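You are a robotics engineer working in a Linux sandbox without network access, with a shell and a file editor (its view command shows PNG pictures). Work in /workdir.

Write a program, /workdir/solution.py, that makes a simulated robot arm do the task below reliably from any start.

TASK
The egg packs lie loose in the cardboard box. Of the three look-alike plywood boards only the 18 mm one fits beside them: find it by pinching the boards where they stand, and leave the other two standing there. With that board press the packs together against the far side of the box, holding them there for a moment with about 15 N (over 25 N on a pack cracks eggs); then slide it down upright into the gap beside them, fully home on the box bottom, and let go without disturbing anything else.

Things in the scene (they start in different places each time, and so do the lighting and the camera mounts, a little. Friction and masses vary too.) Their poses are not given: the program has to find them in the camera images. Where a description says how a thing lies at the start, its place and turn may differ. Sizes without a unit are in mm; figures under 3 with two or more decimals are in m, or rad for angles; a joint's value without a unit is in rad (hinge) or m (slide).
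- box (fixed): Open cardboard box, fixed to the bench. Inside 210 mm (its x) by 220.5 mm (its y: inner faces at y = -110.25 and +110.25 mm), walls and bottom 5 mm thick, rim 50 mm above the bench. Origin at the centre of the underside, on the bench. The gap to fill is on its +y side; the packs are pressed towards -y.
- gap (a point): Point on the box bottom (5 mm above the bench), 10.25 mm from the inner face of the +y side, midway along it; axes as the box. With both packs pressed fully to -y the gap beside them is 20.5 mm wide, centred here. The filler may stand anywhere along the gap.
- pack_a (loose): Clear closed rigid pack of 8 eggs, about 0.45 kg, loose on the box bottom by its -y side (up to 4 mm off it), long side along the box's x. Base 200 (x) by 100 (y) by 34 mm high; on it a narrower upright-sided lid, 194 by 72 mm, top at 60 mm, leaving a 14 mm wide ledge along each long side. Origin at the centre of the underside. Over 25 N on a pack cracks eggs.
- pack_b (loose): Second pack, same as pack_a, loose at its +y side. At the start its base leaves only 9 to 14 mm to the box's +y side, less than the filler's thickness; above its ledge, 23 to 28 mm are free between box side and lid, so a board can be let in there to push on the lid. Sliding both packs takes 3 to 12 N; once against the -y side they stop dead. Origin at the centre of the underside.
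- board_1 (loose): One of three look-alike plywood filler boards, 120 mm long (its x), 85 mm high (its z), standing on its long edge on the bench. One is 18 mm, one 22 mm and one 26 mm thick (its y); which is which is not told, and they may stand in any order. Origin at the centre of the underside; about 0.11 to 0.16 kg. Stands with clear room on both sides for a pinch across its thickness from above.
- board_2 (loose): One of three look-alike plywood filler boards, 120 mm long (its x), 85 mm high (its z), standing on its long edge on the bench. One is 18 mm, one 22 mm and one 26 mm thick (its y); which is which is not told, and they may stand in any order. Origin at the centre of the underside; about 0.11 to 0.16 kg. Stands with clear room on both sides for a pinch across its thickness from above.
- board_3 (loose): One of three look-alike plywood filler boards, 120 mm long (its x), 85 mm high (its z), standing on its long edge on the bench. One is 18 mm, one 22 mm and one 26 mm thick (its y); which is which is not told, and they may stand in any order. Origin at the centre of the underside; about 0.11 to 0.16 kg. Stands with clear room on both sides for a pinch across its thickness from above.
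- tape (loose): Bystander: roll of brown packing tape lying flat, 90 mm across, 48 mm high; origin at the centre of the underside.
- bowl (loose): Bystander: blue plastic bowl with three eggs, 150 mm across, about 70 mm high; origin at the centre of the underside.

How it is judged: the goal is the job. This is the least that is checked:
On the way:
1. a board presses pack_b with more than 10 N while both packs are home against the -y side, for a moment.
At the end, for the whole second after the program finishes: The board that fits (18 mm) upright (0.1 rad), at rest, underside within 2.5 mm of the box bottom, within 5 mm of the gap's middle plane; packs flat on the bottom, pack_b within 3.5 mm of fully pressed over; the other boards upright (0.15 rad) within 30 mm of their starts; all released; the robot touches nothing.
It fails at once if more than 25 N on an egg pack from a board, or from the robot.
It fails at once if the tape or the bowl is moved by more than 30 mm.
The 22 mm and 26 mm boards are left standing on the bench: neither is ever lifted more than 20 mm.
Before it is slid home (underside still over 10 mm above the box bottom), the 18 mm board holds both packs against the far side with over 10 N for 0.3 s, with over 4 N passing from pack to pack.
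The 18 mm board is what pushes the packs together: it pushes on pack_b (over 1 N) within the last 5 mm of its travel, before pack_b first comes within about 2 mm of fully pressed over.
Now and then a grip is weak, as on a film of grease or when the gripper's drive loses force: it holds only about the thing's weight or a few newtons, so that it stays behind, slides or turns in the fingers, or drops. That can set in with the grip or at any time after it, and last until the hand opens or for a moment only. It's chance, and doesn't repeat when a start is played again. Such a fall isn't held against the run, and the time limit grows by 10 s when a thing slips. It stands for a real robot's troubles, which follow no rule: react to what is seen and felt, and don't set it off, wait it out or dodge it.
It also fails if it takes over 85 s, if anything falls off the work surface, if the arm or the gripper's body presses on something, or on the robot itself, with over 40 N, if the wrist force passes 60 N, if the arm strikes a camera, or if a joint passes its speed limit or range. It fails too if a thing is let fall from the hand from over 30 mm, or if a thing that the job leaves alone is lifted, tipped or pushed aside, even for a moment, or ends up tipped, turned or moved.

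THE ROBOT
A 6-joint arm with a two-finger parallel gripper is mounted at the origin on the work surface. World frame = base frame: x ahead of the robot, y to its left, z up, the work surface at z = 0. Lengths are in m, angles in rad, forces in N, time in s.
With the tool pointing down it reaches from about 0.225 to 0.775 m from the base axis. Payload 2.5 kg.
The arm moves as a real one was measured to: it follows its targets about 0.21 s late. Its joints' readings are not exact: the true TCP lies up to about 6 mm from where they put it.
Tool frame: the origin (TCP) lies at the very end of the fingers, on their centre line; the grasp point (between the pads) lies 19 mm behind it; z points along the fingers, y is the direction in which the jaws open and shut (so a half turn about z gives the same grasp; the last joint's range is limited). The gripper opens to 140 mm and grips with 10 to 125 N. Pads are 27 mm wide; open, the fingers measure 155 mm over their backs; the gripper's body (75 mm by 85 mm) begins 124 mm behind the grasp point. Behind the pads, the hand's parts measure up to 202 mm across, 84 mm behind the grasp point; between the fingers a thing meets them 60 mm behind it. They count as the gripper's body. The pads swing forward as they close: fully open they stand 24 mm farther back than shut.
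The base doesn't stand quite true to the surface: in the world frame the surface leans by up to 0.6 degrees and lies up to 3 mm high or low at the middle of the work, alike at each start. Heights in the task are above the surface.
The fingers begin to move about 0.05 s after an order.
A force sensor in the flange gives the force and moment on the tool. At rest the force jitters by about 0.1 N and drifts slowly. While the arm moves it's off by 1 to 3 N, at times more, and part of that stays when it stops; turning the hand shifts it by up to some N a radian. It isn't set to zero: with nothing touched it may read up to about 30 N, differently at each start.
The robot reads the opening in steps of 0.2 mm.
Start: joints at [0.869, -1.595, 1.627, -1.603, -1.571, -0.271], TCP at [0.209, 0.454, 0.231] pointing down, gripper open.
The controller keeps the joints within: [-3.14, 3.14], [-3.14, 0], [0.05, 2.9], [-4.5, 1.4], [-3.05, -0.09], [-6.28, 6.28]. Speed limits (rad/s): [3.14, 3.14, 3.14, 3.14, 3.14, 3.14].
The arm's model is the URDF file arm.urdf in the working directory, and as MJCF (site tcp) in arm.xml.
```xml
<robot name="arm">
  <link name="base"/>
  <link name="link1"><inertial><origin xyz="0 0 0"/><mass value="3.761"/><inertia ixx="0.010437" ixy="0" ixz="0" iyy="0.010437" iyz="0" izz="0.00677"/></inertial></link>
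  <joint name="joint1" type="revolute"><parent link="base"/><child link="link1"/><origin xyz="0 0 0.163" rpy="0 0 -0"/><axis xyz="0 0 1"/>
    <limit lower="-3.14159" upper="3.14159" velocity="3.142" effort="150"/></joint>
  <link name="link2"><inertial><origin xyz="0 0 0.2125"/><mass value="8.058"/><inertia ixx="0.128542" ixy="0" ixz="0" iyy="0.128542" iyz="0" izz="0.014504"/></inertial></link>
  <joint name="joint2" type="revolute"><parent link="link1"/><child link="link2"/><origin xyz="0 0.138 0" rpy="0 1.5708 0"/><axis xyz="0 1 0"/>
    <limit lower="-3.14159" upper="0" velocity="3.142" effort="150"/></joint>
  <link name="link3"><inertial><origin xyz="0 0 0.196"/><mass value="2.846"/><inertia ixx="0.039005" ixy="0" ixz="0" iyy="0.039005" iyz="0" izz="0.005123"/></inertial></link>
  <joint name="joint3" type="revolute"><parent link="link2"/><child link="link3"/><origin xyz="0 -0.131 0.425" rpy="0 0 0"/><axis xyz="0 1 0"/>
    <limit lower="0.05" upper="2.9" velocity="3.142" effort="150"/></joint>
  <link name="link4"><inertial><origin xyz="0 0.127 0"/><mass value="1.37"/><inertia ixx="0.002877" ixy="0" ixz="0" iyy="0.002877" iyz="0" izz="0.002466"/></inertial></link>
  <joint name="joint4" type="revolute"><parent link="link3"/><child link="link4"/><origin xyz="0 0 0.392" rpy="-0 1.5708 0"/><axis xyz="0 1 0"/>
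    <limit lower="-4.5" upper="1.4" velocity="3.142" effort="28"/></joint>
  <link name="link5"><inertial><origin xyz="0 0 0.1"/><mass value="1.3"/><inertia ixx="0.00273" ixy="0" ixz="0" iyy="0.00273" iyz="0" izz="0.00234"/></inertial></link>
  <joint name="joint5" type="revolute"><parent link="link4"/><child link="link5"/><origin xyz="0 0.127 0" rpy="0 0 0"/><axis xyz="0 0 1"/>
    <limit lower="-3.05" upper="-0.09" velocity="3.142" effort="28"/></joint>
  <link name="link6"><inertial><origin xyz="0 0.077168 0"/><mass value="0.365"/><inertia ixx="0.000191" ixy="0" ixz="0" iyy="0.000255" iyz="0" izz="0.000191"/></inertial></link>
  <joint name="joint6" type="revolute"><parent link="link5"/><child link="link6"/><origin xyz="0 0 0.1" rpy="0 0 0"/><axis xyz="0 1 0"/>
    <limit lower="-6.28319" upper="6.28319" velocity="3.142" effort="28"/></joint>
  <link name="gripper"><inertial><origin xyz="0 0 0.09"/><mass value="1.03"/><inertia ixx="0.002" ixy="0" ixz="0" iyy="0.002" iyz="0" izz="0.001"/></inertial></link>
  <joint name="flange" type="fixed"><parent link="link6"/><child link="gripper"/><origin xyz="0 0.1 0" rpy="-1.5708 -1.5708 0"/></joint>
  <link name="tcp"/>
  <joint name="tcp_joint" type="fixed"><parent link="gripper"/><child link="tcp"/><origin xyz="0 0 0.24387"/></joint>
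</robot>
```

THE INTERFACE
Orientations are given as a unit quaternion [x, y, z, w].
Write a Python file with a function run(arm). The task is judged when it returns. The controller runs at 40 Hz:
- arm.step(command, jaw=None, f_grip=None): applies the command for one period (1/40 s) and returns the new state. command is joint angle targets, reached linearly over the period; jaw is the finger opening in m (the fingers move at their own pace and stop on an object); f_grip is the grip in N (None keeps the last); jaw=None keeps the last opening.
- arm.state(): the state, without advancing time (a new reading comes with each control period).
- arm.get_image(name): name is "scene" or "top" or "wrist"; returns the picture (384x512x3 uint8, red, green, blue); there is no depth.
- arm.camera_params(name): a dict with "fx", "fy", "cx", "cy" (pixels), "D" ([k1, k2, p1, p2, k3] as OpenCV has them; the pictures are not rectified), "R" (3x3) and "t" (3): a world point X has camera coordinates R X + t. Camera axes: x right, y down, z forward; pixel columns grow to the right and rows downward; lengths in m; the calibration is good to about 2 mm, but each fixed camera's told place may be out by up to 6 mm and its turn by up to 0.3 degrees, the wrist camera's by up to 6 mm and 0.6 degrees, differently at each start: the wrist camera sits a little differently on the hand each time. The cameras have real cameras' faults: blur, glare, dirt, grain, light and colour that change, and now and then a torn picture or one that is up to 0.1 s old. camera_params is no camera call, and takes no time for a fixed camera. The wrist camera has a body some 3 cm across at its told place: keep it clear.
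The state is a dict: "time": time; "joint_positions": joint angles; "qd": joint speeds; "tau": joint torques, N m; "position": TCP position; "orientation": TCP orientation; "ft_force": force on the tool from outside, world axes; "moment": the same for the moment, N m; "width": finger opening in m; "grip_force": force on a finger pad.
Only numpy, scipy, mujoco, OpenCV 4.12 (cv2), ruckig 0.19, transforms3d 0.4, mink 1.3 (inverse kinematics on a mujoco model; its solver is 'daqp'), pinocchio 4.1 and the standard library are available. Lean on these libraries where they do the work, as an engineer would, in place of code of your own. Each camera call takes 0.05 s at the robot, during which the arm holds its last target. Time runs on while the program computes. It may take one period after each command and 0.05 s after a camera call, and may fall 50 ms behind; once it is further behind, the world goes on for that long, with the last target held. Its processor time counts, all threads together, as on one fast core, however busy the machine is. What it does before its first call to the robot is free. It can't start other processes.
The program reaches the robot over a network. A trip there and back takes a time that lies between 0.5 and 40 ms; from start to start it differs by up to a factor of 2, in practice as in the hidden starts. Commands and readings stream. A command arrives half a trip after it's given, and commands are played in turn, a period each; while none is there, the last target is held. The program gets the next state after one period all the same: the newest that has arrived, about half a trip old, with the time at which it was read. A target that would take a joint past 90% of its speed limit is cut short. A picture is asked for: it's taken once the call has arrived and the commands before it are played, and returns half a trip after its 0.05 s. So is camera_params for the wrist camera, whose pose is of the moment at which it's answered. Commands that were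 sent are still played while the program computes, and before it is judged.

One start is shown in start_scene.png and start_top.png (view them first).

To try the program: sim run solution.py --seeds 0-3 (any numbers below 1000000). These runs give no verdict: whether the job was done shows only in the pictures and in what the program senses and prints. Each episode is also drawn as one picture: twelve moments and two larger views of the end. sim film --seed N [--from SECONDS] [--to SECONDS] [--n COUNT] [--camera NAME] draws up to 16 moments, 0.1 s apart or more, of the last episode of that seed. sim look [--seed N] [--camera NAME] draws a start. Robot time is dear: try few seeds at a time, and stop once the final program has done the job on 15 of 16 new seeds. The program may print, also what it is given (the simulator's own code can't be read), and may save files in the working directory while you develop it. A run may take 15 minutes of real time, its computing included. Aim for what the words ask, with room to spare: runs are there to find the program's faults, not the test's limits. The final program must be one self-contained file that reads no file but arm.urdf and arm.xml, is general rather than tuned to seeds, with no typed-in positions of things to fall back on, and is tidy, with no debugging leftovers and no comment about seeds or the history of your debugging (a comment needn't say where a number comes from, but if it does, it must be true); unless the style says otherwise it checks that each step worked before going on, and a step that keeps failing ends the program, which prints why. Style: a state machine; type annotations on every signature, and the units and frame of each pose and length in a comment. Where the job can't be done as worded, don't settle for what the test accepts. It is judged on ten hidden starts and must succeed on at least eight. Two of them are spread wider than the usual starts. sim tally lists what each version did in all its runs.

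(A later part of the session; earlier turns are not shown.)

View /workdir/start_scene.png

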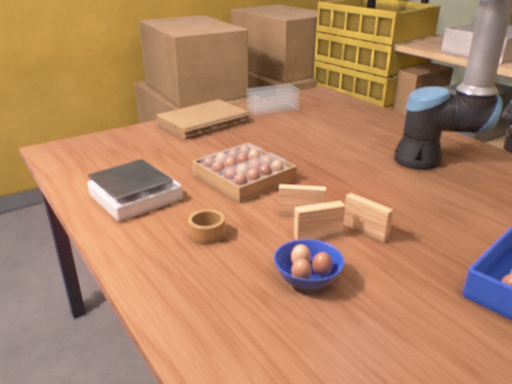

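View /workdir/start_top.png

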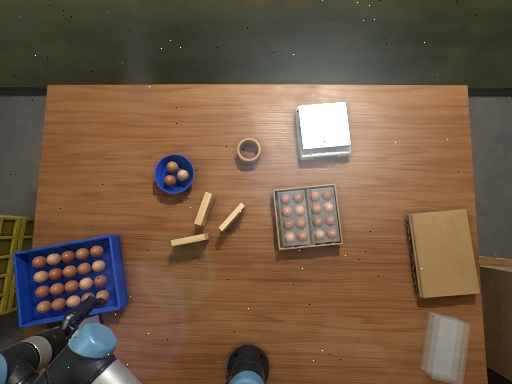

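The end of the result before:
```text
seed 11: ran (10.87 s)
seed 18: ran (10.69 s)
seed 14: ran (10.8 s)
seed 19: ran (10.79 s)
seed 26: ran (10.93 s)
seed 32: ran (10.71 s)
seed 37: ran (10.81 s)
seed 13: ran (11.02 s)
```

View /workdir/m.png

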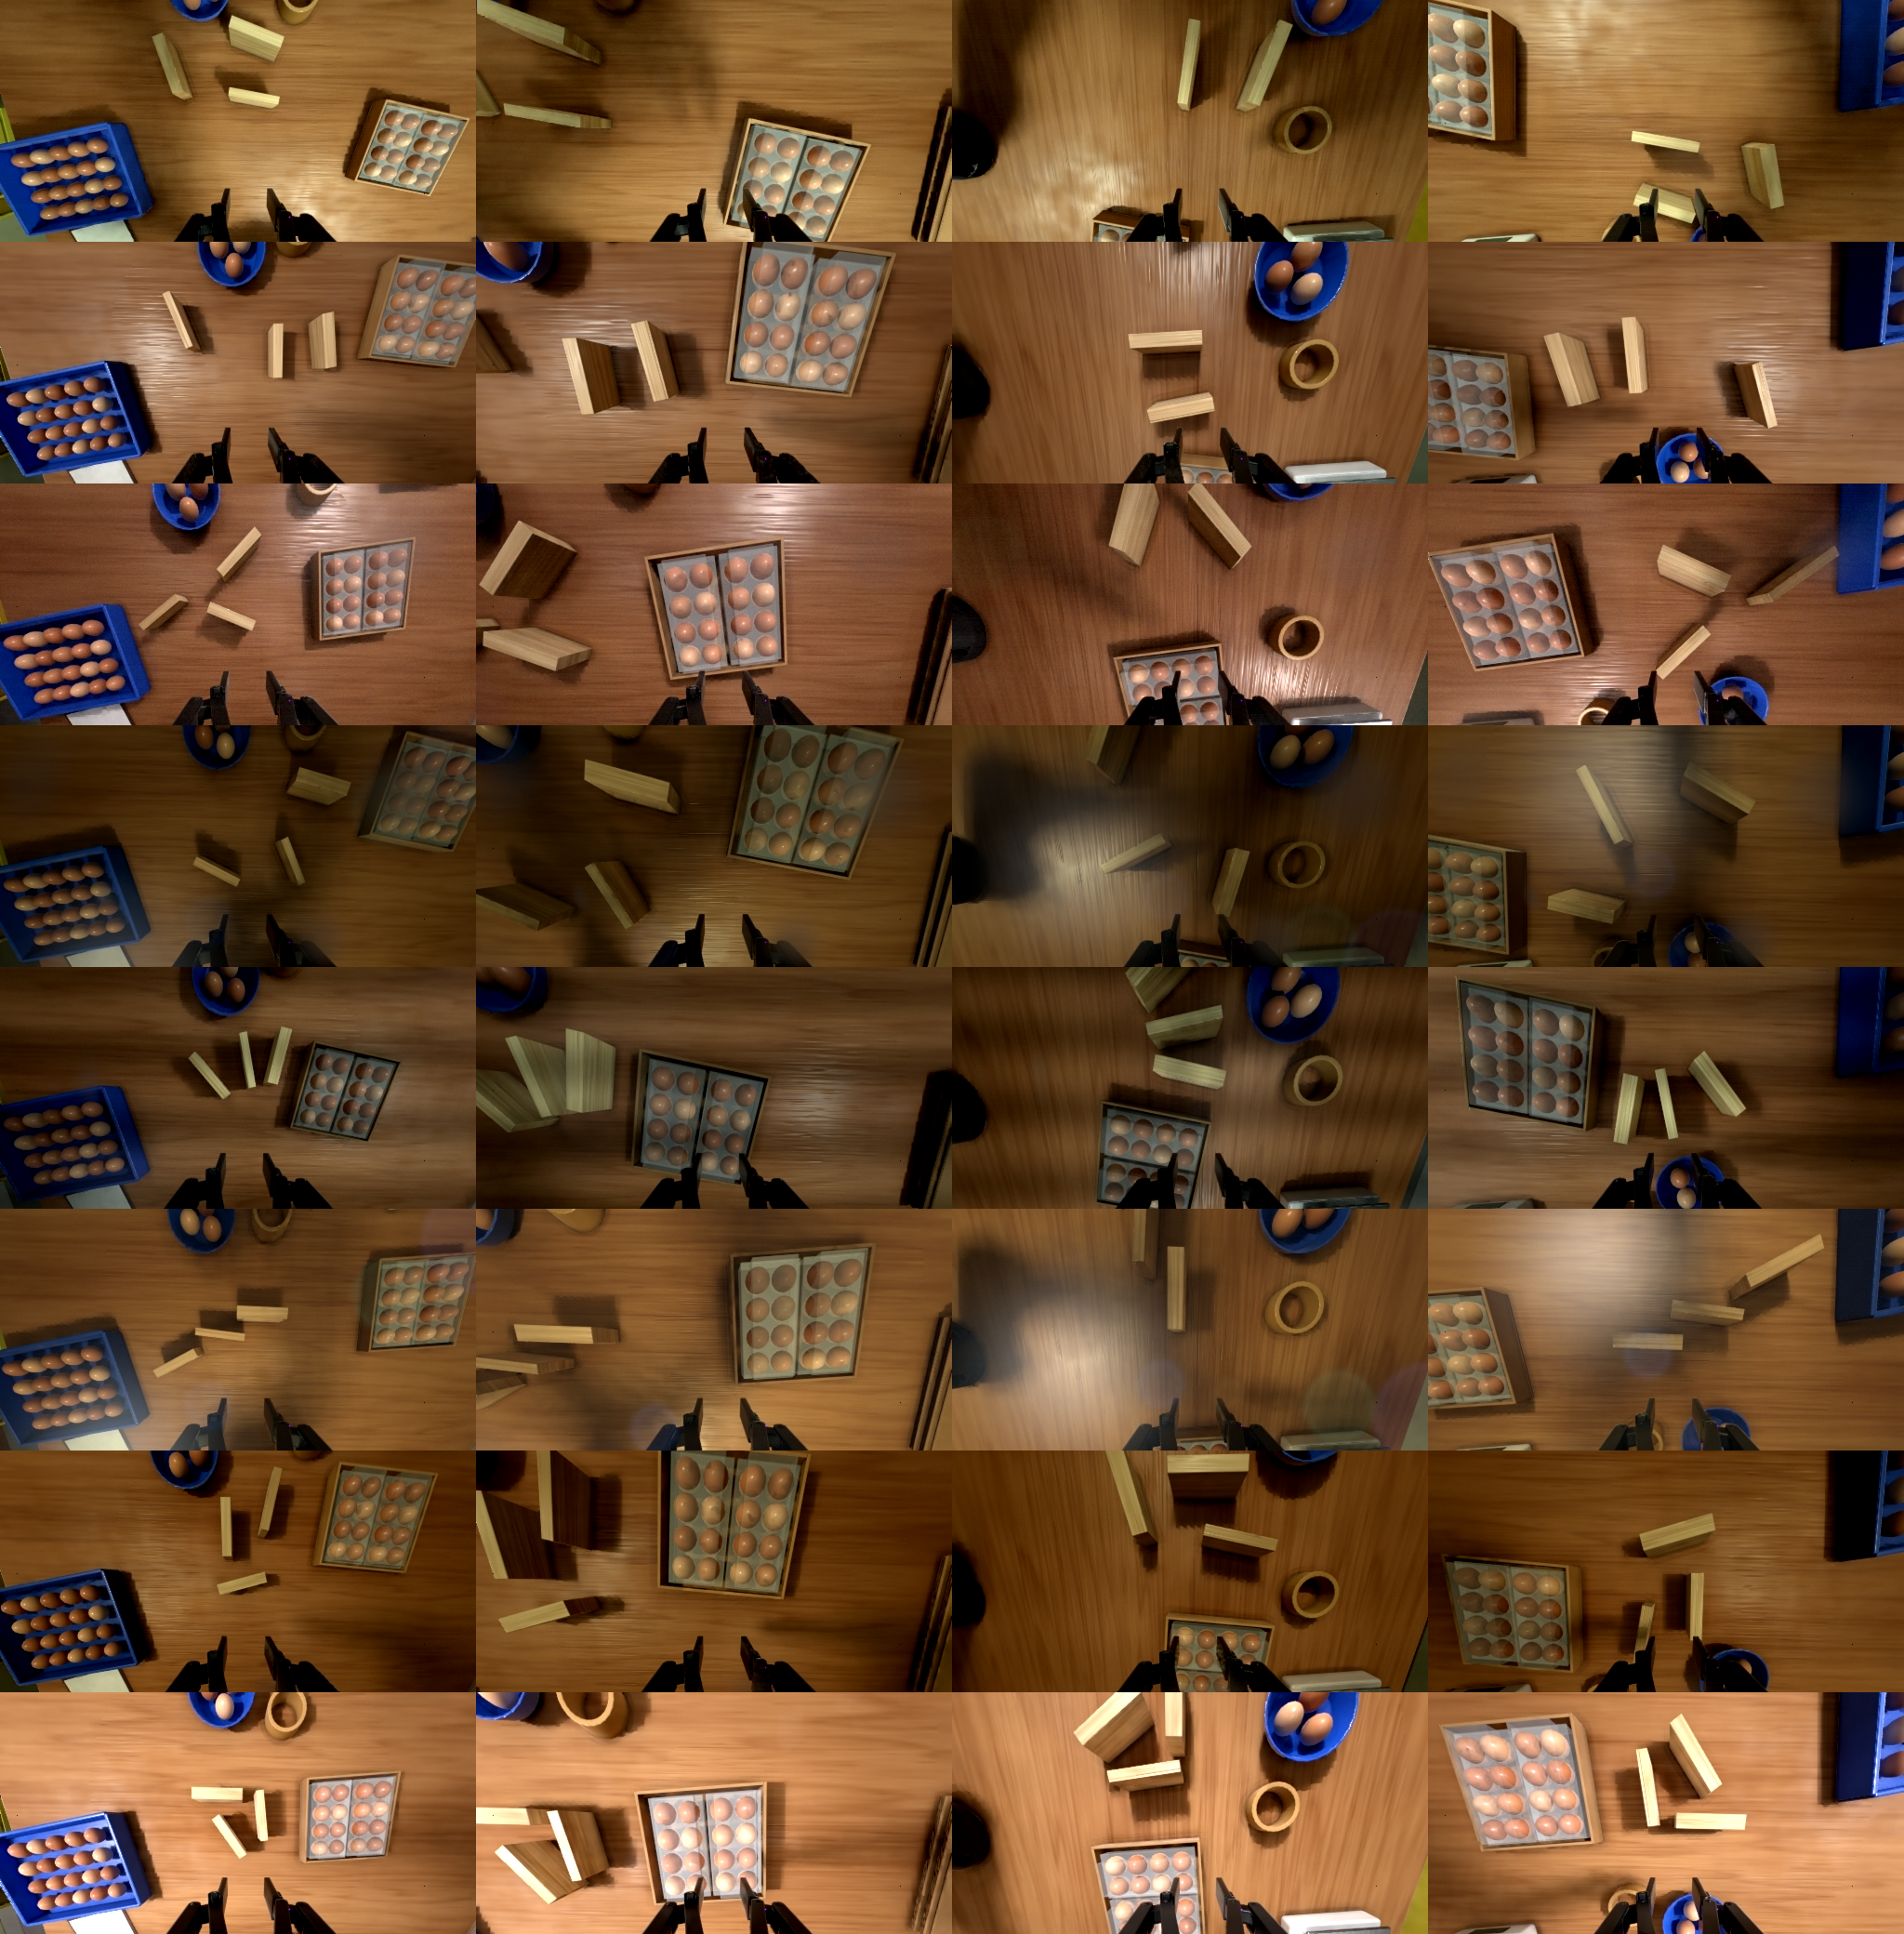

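```bash
cd /workdir; python -c "
import cv2,numpy as np,pickle,glob
rows=[]
def nz(a,s): return np.clip(128+(a-np.median(a))*s,0,255).astype(np.uint8)
for f in sorted(glob.glob('data/s*.pkl')):
    rec=pickle.load(open(f,'rb'))
    w=[r[1] for r in rec if r[0]=='wrist']
    out=[]
    for im in (w[0][:240],cv2.medianBlur(rec[0][1],3)[80:320]):
        L=np.log(cv2.GaussianBlur(im.astype(np.float32),(0,0),.8)+6)
        out+=[nz(L[...,1]-L[...,0],500),nz(L[...,1]-.7*L[...,0]-.3*L[...,2],700)]
    rows.append(np.hstack(out))
cv2.imwrite('m.png',np.vstack(rows))"
```

View /workdir/m.png

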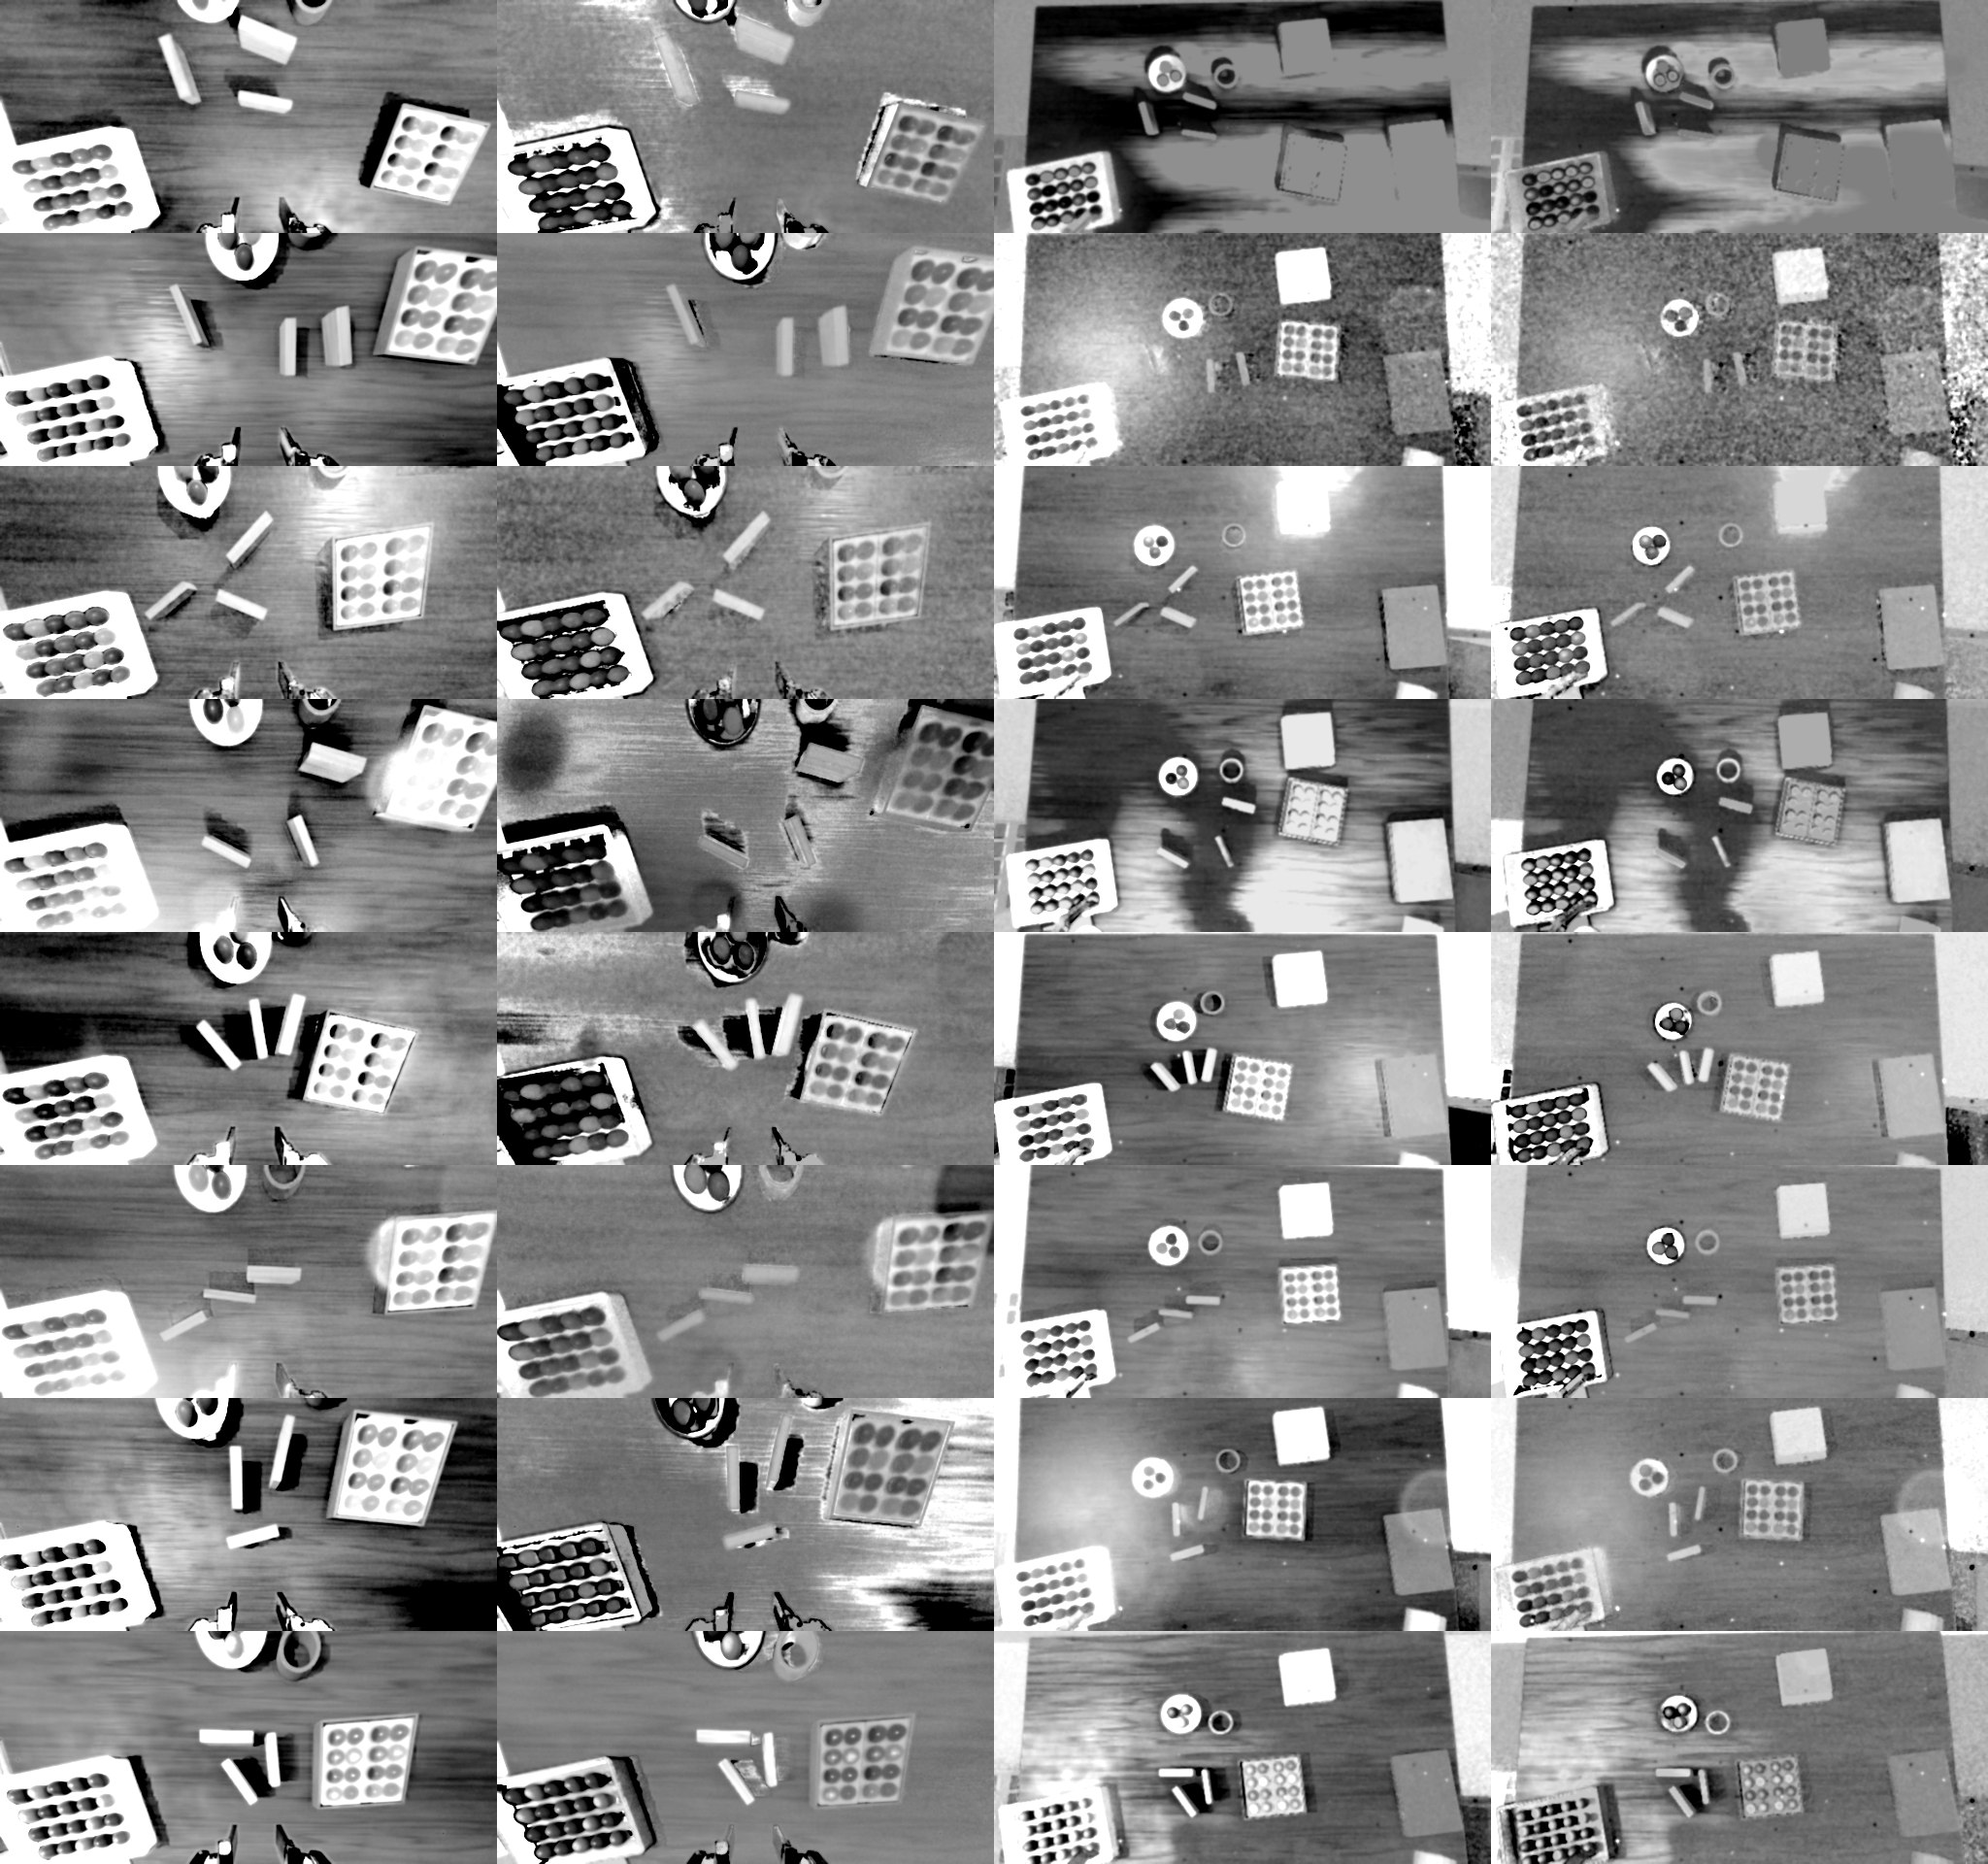

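```bash
cd /workdir; cat > dev/vis.py <<'E'
from __future__ import annotations
from dataclasses import dataclass, replace
import cv2
import numpy as np
from numpy.typing import NDArray
from scipy.ndimage import map_coordinates, gaussian_filter1d

Array = NDArray[np.floating]
BOARD_LENGTH=.12; BOARD_HEIGHT=.085
BOX_INNER=(.210,.2205); WALL=.005; RIM_HEIGHT=.05
#BEGIN
@dataclass(frozen=True)
class Spot:
    """Place of a thing on the bench: x, y in m and yaw in rad, world frame."""

    x: float
    y: float
    yaw: float

    @property
    def xy(self) -> Array:
        return np.array([self.x, self.y])

    @property
    def axes(self) -> Array:
        """The thing's x and y axes as columns, world frame."""
        c, s = np.cos(self.yaw), np.sin(self.yaw)
        return np.array([[c, -s], [s, c]])

    def shifted(self, dx: float, dy: float, turn: float = 0.0) -> Spot:
        """This spot moved by dx, dy (m, its own frame) and turned (rad)."""
        x, y = self.xy + self.axes @ (dx, dy)
        return Spot(float(x), float(y), self.yaw + turn)

    def local(self, xy: Array) -> Array:
        """World points (m) in this spot's frame (m)."""
        return (xy - self.xy) @ self.axes


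@dataclass(frozen=True)
class View:
    """A wrist picture with the camera's pose."""

    log_rgb: Array  # logarithm of the pixel values
    matrix: Array  # intrinsics, pixels
    rotation: Array  # world axes to camera axes
    centre: Array  # camera's place, m, world frame

    def warp(self, image: Array, spot: Spot, z: float, half: tuple[float, float], cell: float) -> Array:
        """Resample `image` on the level plane at world height z (m).

        Rows run along the spot's x and columns along its y, +-`half` (m) about it, `cell` (m) apart.
        """
        nx, ny = (round(h / cell) for h in half)
        corner = np.append(spot.shifted(-nx * cell, -ny * cell).xy, z) - self.centre
        steps = np.vstack([spot.axes[:, ::-1] * cell, (0.0, 0.0)])
        homography = self.matrix @ self.rotation @ np.column_stack([steps, corner])
        return cv2.warpPerspective(image, homography, (2 * ny + 1, 2 * nx + 1),
                                   flags=cv2.INTER_LINEAR | cv2.WARP_INVERSE_MAP, borderValue=(np.nan,) * 3)

    def paleness(self) -> Array:
        """High on plywood and packs, low on the red-brown bench and eggs; NaN on the hand and on blue things."""
        red, green, blue = cv2.split(cv2.GaussianBlur(self.log_rgb, (0, 0), 0.7))
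        pale = green - red + 0.1 * green
        pale[blue > red + 0.25] = np.nan
        return cv2.fillPoly(pale, [HAND_OUTLINE], np.nan)


HAND_OUTLINE = np.array([(215, 195), (310, 195), (435, 310), (435, 384), (95, 384), (95, 310)])  # pixels
BENCH_CENTRE = Spot(0.5, 0.0, 0.0)  # middle of the searched area, which is the arm's reach ahead of it
BENCH_HALF = (0.3, 0.6)  # m
CELL = 0.003  # m, grid of the coarse searches


def bench_map(views: list[View], z: float) -> Array:
    """Paleness over the searched area at height z (m); what is not at that height is dimmed by the other views."""
    maps = [v.warp(v.paleness(), BENCH_CENTRE, z, BENCH_HALF, CELL) for v in views]
    return np.fmin.reduce([m - np.nanmedian(m) for m in maps])


def turned_map(plan: Array, yaw: float) -> Array:
    """The bench map on a square grid about the same centre, rows along the direction `yaw` (rad)."""
    n = round(max(BENCH_HALF) / CELL)
    c, s = np.cos(yaw), np.sin(yaw)
    turn = np.array([[c, s], [-s, c]])
    middle = (np.array(plan.shape[::-1]) - 1) / 2
    return cv2.warpAffine(plan, np.column_stack([turn, middle - turn @ (n, n)]), (2 * n + 1, 2 * n + 1),
                          flags=cv2.INTER_LINEAR | cv2.WARP_INVERSE_MAP, borderValue=np.nan)


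def peaks(score: Array, yaw: float, count: int) -> list[tuple[float, Spot]]:
    """The best separate maxima of a score over a turned map."""
    found = []
    middle = (score.shape[0] - 1) / 2
    for _ in range(count):
        _, best, _, (col, row) = cv2.minMaxLoc(score)
        spot = replace(BENCH_CENTRE, yaw=yaw).shifted((row - middle) * CELL, (col - middle) * CELL)
        found.append((best, spot))
        cv2.circle(score, (col, row), round(0.04 / CELL), -1.0, -1)
    return found


def find_box(views: list[View]) -> tuple[float, Spot]:
    """Correlation and rough place of the box, from its pattern of sixteen eggs on pale packs."""
    plan = bench_map(views, EGG_HEIGHT)
    n = round(0.125 / CELL)
    x, y = np.mgrid[-n:n + 1, -n:n + 1] * CELL
    pattern = ((abs(x) < 0.103) & (abs(y) < 0.106)).astype(np.float32)
    for ex in EGG_X:
        for ey in EGG_Y:
            pattern[np.hypot(x - ex, y - ey) < 0.018] = 0.2
    found = []
    for yaw in np.radians(np.arange(-45, 46, 3)):
        turned = np.clip(np.nan_to_num(turned_map(plan, yaw)), -0.1, 0.5)
        score = cv2.matchTemplate(turned, pattern, cv2.TM_CCOEFF_NORMED)
        found += peaks(score, yaw, 1)
    return max(found, key=lambda f: f[0])


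EGG_HEIGHT = 0.04
EGG_X = (-0.072, -0.024, 0.024, 0.072)
EGG_Y = (-0.073, -0.028, 0.028, 0.073)


def find_faces(views: list[View], z: float, width: float) -> list[tuple[float, Spot]]:
    """Contrast and rough place of board-long pale rectangles `width` (m) wide at height z (m), best first."""
    plan = bench_map(views, z)
    third = BOARD_LENGTH / 3 - 0.003
    side = width / 2 + 0.008
    found = []
    for yaw in np.radians(np.arange(-90, 90, 5)):
        turned = turned_map(plan, yaw)
        unseen = cv2.blur(np.isnan(turned).astype(np.float32), (3, 31)) > 0.05
        turned = np.nan_to_num(turned)
        along = cv2.blur(turned, (3, 11))
        across = cv2.blur(turned, (round(0.6 * width / CELL) | 1, 3))

        def at(image: Array, dx: float, dy: float) -> Array:
            return np.roll(image, (-round(dx / CELL), -round(dy / CELL)), (0, 1))

        steps = [at(along, dx, sign * (width / 2 - 0.009)) - at(along, dx, sign * side)
                 for dx in (-third, 0.0, third) for sign in (-1, 1)]
        steps += [at(across, sign * (BOARD_LENGTH / 2 - 0.009), 0.0) - at(across, sign * (BOARD_LENGTH / 2 + 0.009), 0.0)
                  for sign in (-1, 1)]
        steps = np.minimum(steps, 0.25)
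        score = (steps.min(axis=0) + steps.mean(axis=0)) / 2
        score[unseen] = -1.0
        found += peaks(score, yaw, 4)
    kept: list[tuple[float, Spot]] = []
    for score, spot in sorted(found, key=lambda f: -f[0]):
        if all(np.linalg.norm(spot.xy - other.xy) > 0.04 for _, other in kept):
            kept.append((score, spot))
    return kept


FINE = 0.0005  # m, grid of the edge fits


def edge_profile(patch: Array, half_span: float) -> Array:
    """Slope of each channel down the rows (per mm), averaged over the middle +-`half_span` (m) of the columns."""
    middle, n = patch.shape[1] // 2, round(half_span / FINE)
    profile = np.nan_to_num(patch[:, middle - n:middle + n + 1]).mean(axis=1)
    return gaussian_filter1d(profile, 1.0, axis=0, order=1) * 0.001 / FINE


def sample(profile: Array, offsets: Array) -> Array:
    """A profile's values at offsets (m) from its middle."""
    return np.interp(offsets / FINE + len(profile) // 2, np.arange(len(profile)), profile)


def fit_face(view: View, guess: Spot, z: float, widths: tuple[float, float]) -> tuple[float, Spot, float]:
    """Edge strength, place and width (m) of a board's upper face at height z (m), near `guess`."""
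    red, green, _ = cv2.split(view.log_rgb)
    image = green - red + 0.3 * green
    reach = 0.018
    shifts = np.arange(-reach, reach, FINE / 2)[:, None]
    half_widths = np.arange(*widths, FINE / 2) / 2
    half_lengths = BOARD_LENGTH / 2 * np.linspace(0.97, 1.03, 9)
    half = (BOARD_LENGTH / 2 + reach + 0.004, widths[1] / 2 + reach + 0.002)

    def bar(profile: Array, halves: Array) -> tuple[float, float, float]:
        score = np.sqrt(np.maximum(sample(profile, shifts - halves), 0) * np.maximum(-sample(profile, shifts + halves), 0))
        i, j = np.unravel_index(score.argmax(), score.shape)
        return float(score[i, j]), float(shifts[i, 0]), float(halves[j])

    spot = guess
    for turns in (np.arange(-8, 8.1, 1.0), np.arange(-1.2, 1.21, 0.15)):
        tries = [spot.shifted(0, 0, turn) for turn in np.radians(turns)]
        fits = [bar(edge_profile(view.warp(image, t, z, half, FINE).T, 0.05), half_widths) for t in tries]
        best = int(np.argmax([f[0] for f in fits]))
        side_strength, dy, half_width = fits[best]
        spot = tries[best].shifted(0, dy)
        end_strength, dx, _ = bar(edge_profile(view.warp(image, spot, z, half, FINE), 0.7 * half_width), half_lengths)
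        spot = spot.shifted(dx, 0)
    return min(side_strength, end_strength), spot, 2 * half_width


def fit_rim(view: View, guess: Spot, z: float) -> tuple[float, Spot, float]:
    """Edge strength, place and true world height (m) of the box's rim, expected near `guess` at height z (m)."""
    shifts = np.arange(-0.018, 0.018, FINE / 2)[:, None]
    scales = np.arange(0.95, 1.05, 0.002)

    def walls(patch: Array, inner: float) -> Array:
        slope = edge_profile(patch, 0.09)
        strength = np.sqrt(np.hypot(slope[:, 1], 3 * (slope[:, 1] - slope[:, 0])))
        return sum(sample(strength, shifts + sign * scales * (inner / 2 + depth))
                   for sign in (-1, 1) for depth in (0.0, WALL)) / 4

    def fit(spot: Spot) -> tuple[float, Spot, float]:
        patch = view.warp(view.log_rgb, spot, z, (0.14, 0.14), FINE)
        in_x, in_y = walls(patch, BOX_INNER[0]), walls(patch.transpose(1, 0, 2), BOX_INNER[1])
        score = (in_x.max(axis=0) + in_y.max(axis=0)) / 2
        k = score.argmax()
        return float(score[k]), spot.shifted(shifts[in_x[:, k].argmax(), 0], shifts[in_y[:, k].argmax(), 0]), scales[k]

    spot = guess
    for turns in (np.arange(-4, 4.1, 0.8), np.arange(-0.6, 0.61, 0.15)):
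        strength, spot, scale = max((fit(spot.shifted(0, 0, turn)) for turn in np.radians(turns)), key=lambda f: f[0])
    x, y, height = view.centre + (np.append(spot.xy, z) - view.centre) / scale
    return strength, Spot(float(x), float(y), spot.yaw), float(height)
#END
def mkview(ims,c):
    im=np.median(ims,axis=0).astype(np.float32)
    K=np.array([[c['fx'],0,c['cx']],[0,c['fy'],c['cy']],[0,0,1]]); R=np.array(c['R'])
    return View(np.log(im+6),K,R,-R.T@c['t'])
def draw(im,v,spot,z,hx,hy,col,s=1):
    P=np.array([np.append(spot.shifted(a*hx,b*hy).xy,z) for a,b in((1,1),(1,-1),(-1,-1),(-1,1))])
    u=(P-v.centre)@v.rotation.T@v.matrix.T; u=(u[:,:2]/u[:,2:]+.5)*s-.5
    cv2.polylines(im,[np.round(u*16).astype(np.int32)],True,col,1,cv2.LINE_AA,4)
def show(v,s=1):
    im=np.exp(v.log_rgb)-6; im=np.clip(im*130/np.median(im[:200,:,0]),0,255).astype(np.uint8)[:,:,::-1]
    return cv2.resize(im,None,fx=s,fy=s,interpolation=cv2.INTER_CUBIC)
E
cat > dev/t1.py <<'E'
import sys; sys.path.insert(0,'dev')
from vis import *
import pickle,glob,time
cv2.setNumThreads(1)
rows=[]
for f in sorted(glob.glob('data/s*.pkl')):
    rec=[r for r in pickle.load(open(f,'rb')) if r[0]=='wrist']
    V=[mkview([rec[i][1],rec[i+1][1]],rec[i][2]) for i in range(0,10,2)]
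    t=time.time(); sc,box=find_box(V[:2]); t1=time.time(); B=find_faces(V[:2],.085,.022); t2=time.time()
    print(f,'box %.2f'%sc,np.round([box.x,box.y,box.yaw],3),'boards',np.round([b[0] for b in B[:6]],3),'t %.2f %.2f'%(t1-t,t2-t1))
    ims=[show(v) for v in V[:3]]
    for k in (1,2):
        t=time.time();st,sp,h=fit_rim(V[k],box,.05); print('   rim',np.round([st,sp.x,sp.y,sp.yaw,h,time.time()-t],4)); draw(ims[k],V[k],sp,h,.11,.11525,(0,255,0))
    draw(ims[0],V[0],box,.05,.11,.115,(255,0,0))
    for i,(s,b) in enumerate(B[:4]):
        t=time.time();st,sp,w=fit_face(V[0],b,.085,(.015,.03)); print('   face',np.round([st,sp.x,sp.y,sp.yaw,w,time.time()-t],4))
        draw(ims[0],V[0],b,.085,.06,.011,(0,255,0) if i<3 else (0,0,255))
    rows.append(np.hstack(ims)[:240])
cv2.imwrite('m.png',np.vstack(rows))
E
python dev/t1.py
```

View /workdir/m.png

```text
data/s11.pkl box 1.00 [ 0.945  0.008 -0.785] boards [0.25  0.25  0.201 0.195 0.175 0.16 ] t 0.09 0.23
   rim [ 0.      0.9185  0.0219 -0.8657  0.0251  0.2041]
   rim [ 0.      0.9154  0.0204 -0.8657  0.033   0.2138]
   face [0.0969 0.6532 0.1337 1.2418 0.023  0.0195]
   face [0.1198 0.5192 0.1375 1.4015 0.0298 0.0192]
   face [0.0684 0.5893 0.3318 0.2941 0.026  0.0187]
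   face [0.0026 0.6288 0.0673 1.2078 0.0225 0.0198]
data/s13.pkl box 1.00 [ 0.922 -0.121 -0.785] boards [0.214 0.207 0.198 0.161 0.146 0.121] t 0.09 0.17
   rim [ 0.      0.894  -0.1143 -0.8657  0.0251  0.2278]
   rim [ 0.      0.8908 -0.1158 -0.8657  0.033   0.2313]
   face [0.1115 0.4937 0.0781 0.0401 0.023  0.0208]
   face [ 0.1084  0.5169 -0.0419  0.1868  0.027   0.0208]
   face [0.1113 0.5605 0.3112 0.3718 0.018  0.0216]
   face [ 0.      0.6611 -0.2977 -1.6773  0.0245  0.0214]
data/s14.pkl box 1.00 [ 0.931  0.159 -0.785] boards [0.25  0.25  0.213 0.143 0.141 0.133] t 0.10 0.19
   rim [ 0.      0.9029  0.1805 -0.8657  0.0251  0.2119]
   rim [ 0.      0.8997  0.1789 -0.8657  0.033   0.2166]
   face [ 0.1312  0.581   0.1726 -0.7906  0.023   0.0202]
   face [0.1081 0.4397 0.1901 1.1842 0.0275 0.019 ]
   face [ 0.0512  0.4501  0.3668 -0.9329  0.0185  0.0196]
   face [ 0.0103  0.4125 -0.1982 -1.4286  0.02    0.0197]
data/s18.pkl box 1.00 [ 1.022  0.034 -0.785] boards [0.25  0.194 0.189 0.183 0.164 0.148] t 0.10 0.17
   rim [ 0.      0.9989  0.0487 -0.8657  0.0251  0.2212]
   rim [ 0.      0.9958  0.0472 -0.8657  0.033   0.2155]
   face [0.1537 0.4321 0.0365 0.4468 0.019  0.0188]
   face [ 0.      0.6617 -0.312  -1.7314  0.0255  0.0183]
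   face [ 0.0642  0.6702 -0.2761 -1.7314  0.021   0.0181]
   face [ 0.1059  0.6066 -0.0166  1.3265  0.0275  0.0164]
data/s19.pkl box 1.00 [ 0.918 -0.112 -0.785] boards [0.25  0.25  0.25  0.171 0.161 0.153] t 0.08 0.15
   rim [ 0.0225  0.8473 -0.1113 -0.8631  0.0726  0.2076]
   rim [ 0.      0.8863 -0.1069 -0.8657  0.033   0.2002]
   face [ 0.135   0.5378  0.0776 -0.2199  0.026   0.0185]
   face [0.1354 0.5287 0.1526 0.1868 0.024  0.0187]
   face [0.1418 0.4954 0.2407 0.7051 0.0265 0.0192]
   face [ 0.0092  0.535  -0.1039  1.3963  0.015   0.018 ]
data/s26.pkl box 1.00 [ 0.945  0.106 -0.785] boards [0.25  0.187 0.164 0.15  0.146 0.143] t 0.09 0.19
   rim [ 0.      0.9185  0.1247 -0.8657  0.0251  0.2356]
   rim [ 0.      0.9154  0.1231 -0.8657  0.033   0.2307]
   face [0.067  0.5034 0.1163 1.5856 0.0298 0.0203]
   face [ 0.0077  0.2192  0.5134 -1.4495  0.0298  0.0194]
   face [0.1206 0.4577 0.2179 1.4539 0.0185 0.0195]
   face [ 0.0051  0.6152 -0.2437 -1.501   0.021   0.0196]
data/s32.pkl box 1.00 [ 0.937 -0.106 -0.785] boards [0.25  0.25  0.25  0.17  0.169 0.167] t 0.10 0.19
   rim [ 0.      0.9096 -0.0986 -0.8657  0.0251  0.2386]
   rim [ 0.      0.9064 -0.1002 -0.8657  0.033   0.2371]
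   face [ 0.1607  0.4399  0.1643 -1.3142  0.0275  0.0204]
   face [ 0.116   0.6198  0.1016 -0.2025  0.0235  0.0203]
   face [0.2353 0.5636 0.1993 0.0201 0.0255 0.0189]
   face [ 0.0195  0.6121  0.1981 -0.1012  0.029   0.0189]
data/s37.pkl box 1.00 [ 0.914 -0.029 -0.733] boards [0.25  0.25  0.25  0.144 0.135 0.133] t 0.10 0.18
   rim [ 0.0409  0.8427 -0.0349 -0.8133  0.0726  0.2227]
   rim [ 0.      0.8817 -0.0222 -0.8133  0.033   0.2214]
   face [ 0.1418  0.513   0.2232 -1.5909  0.0255  0.02  ]
   face [0.1776 0.4609 0.1184 0.1248 0.026  0.0201]
   face [0.1304 0.4123 0.1927 0.6056 0.028  0.0197]
   face [ 0.0105  0.5365 -0.0932 -1.4931  0.015   0.0201]
```

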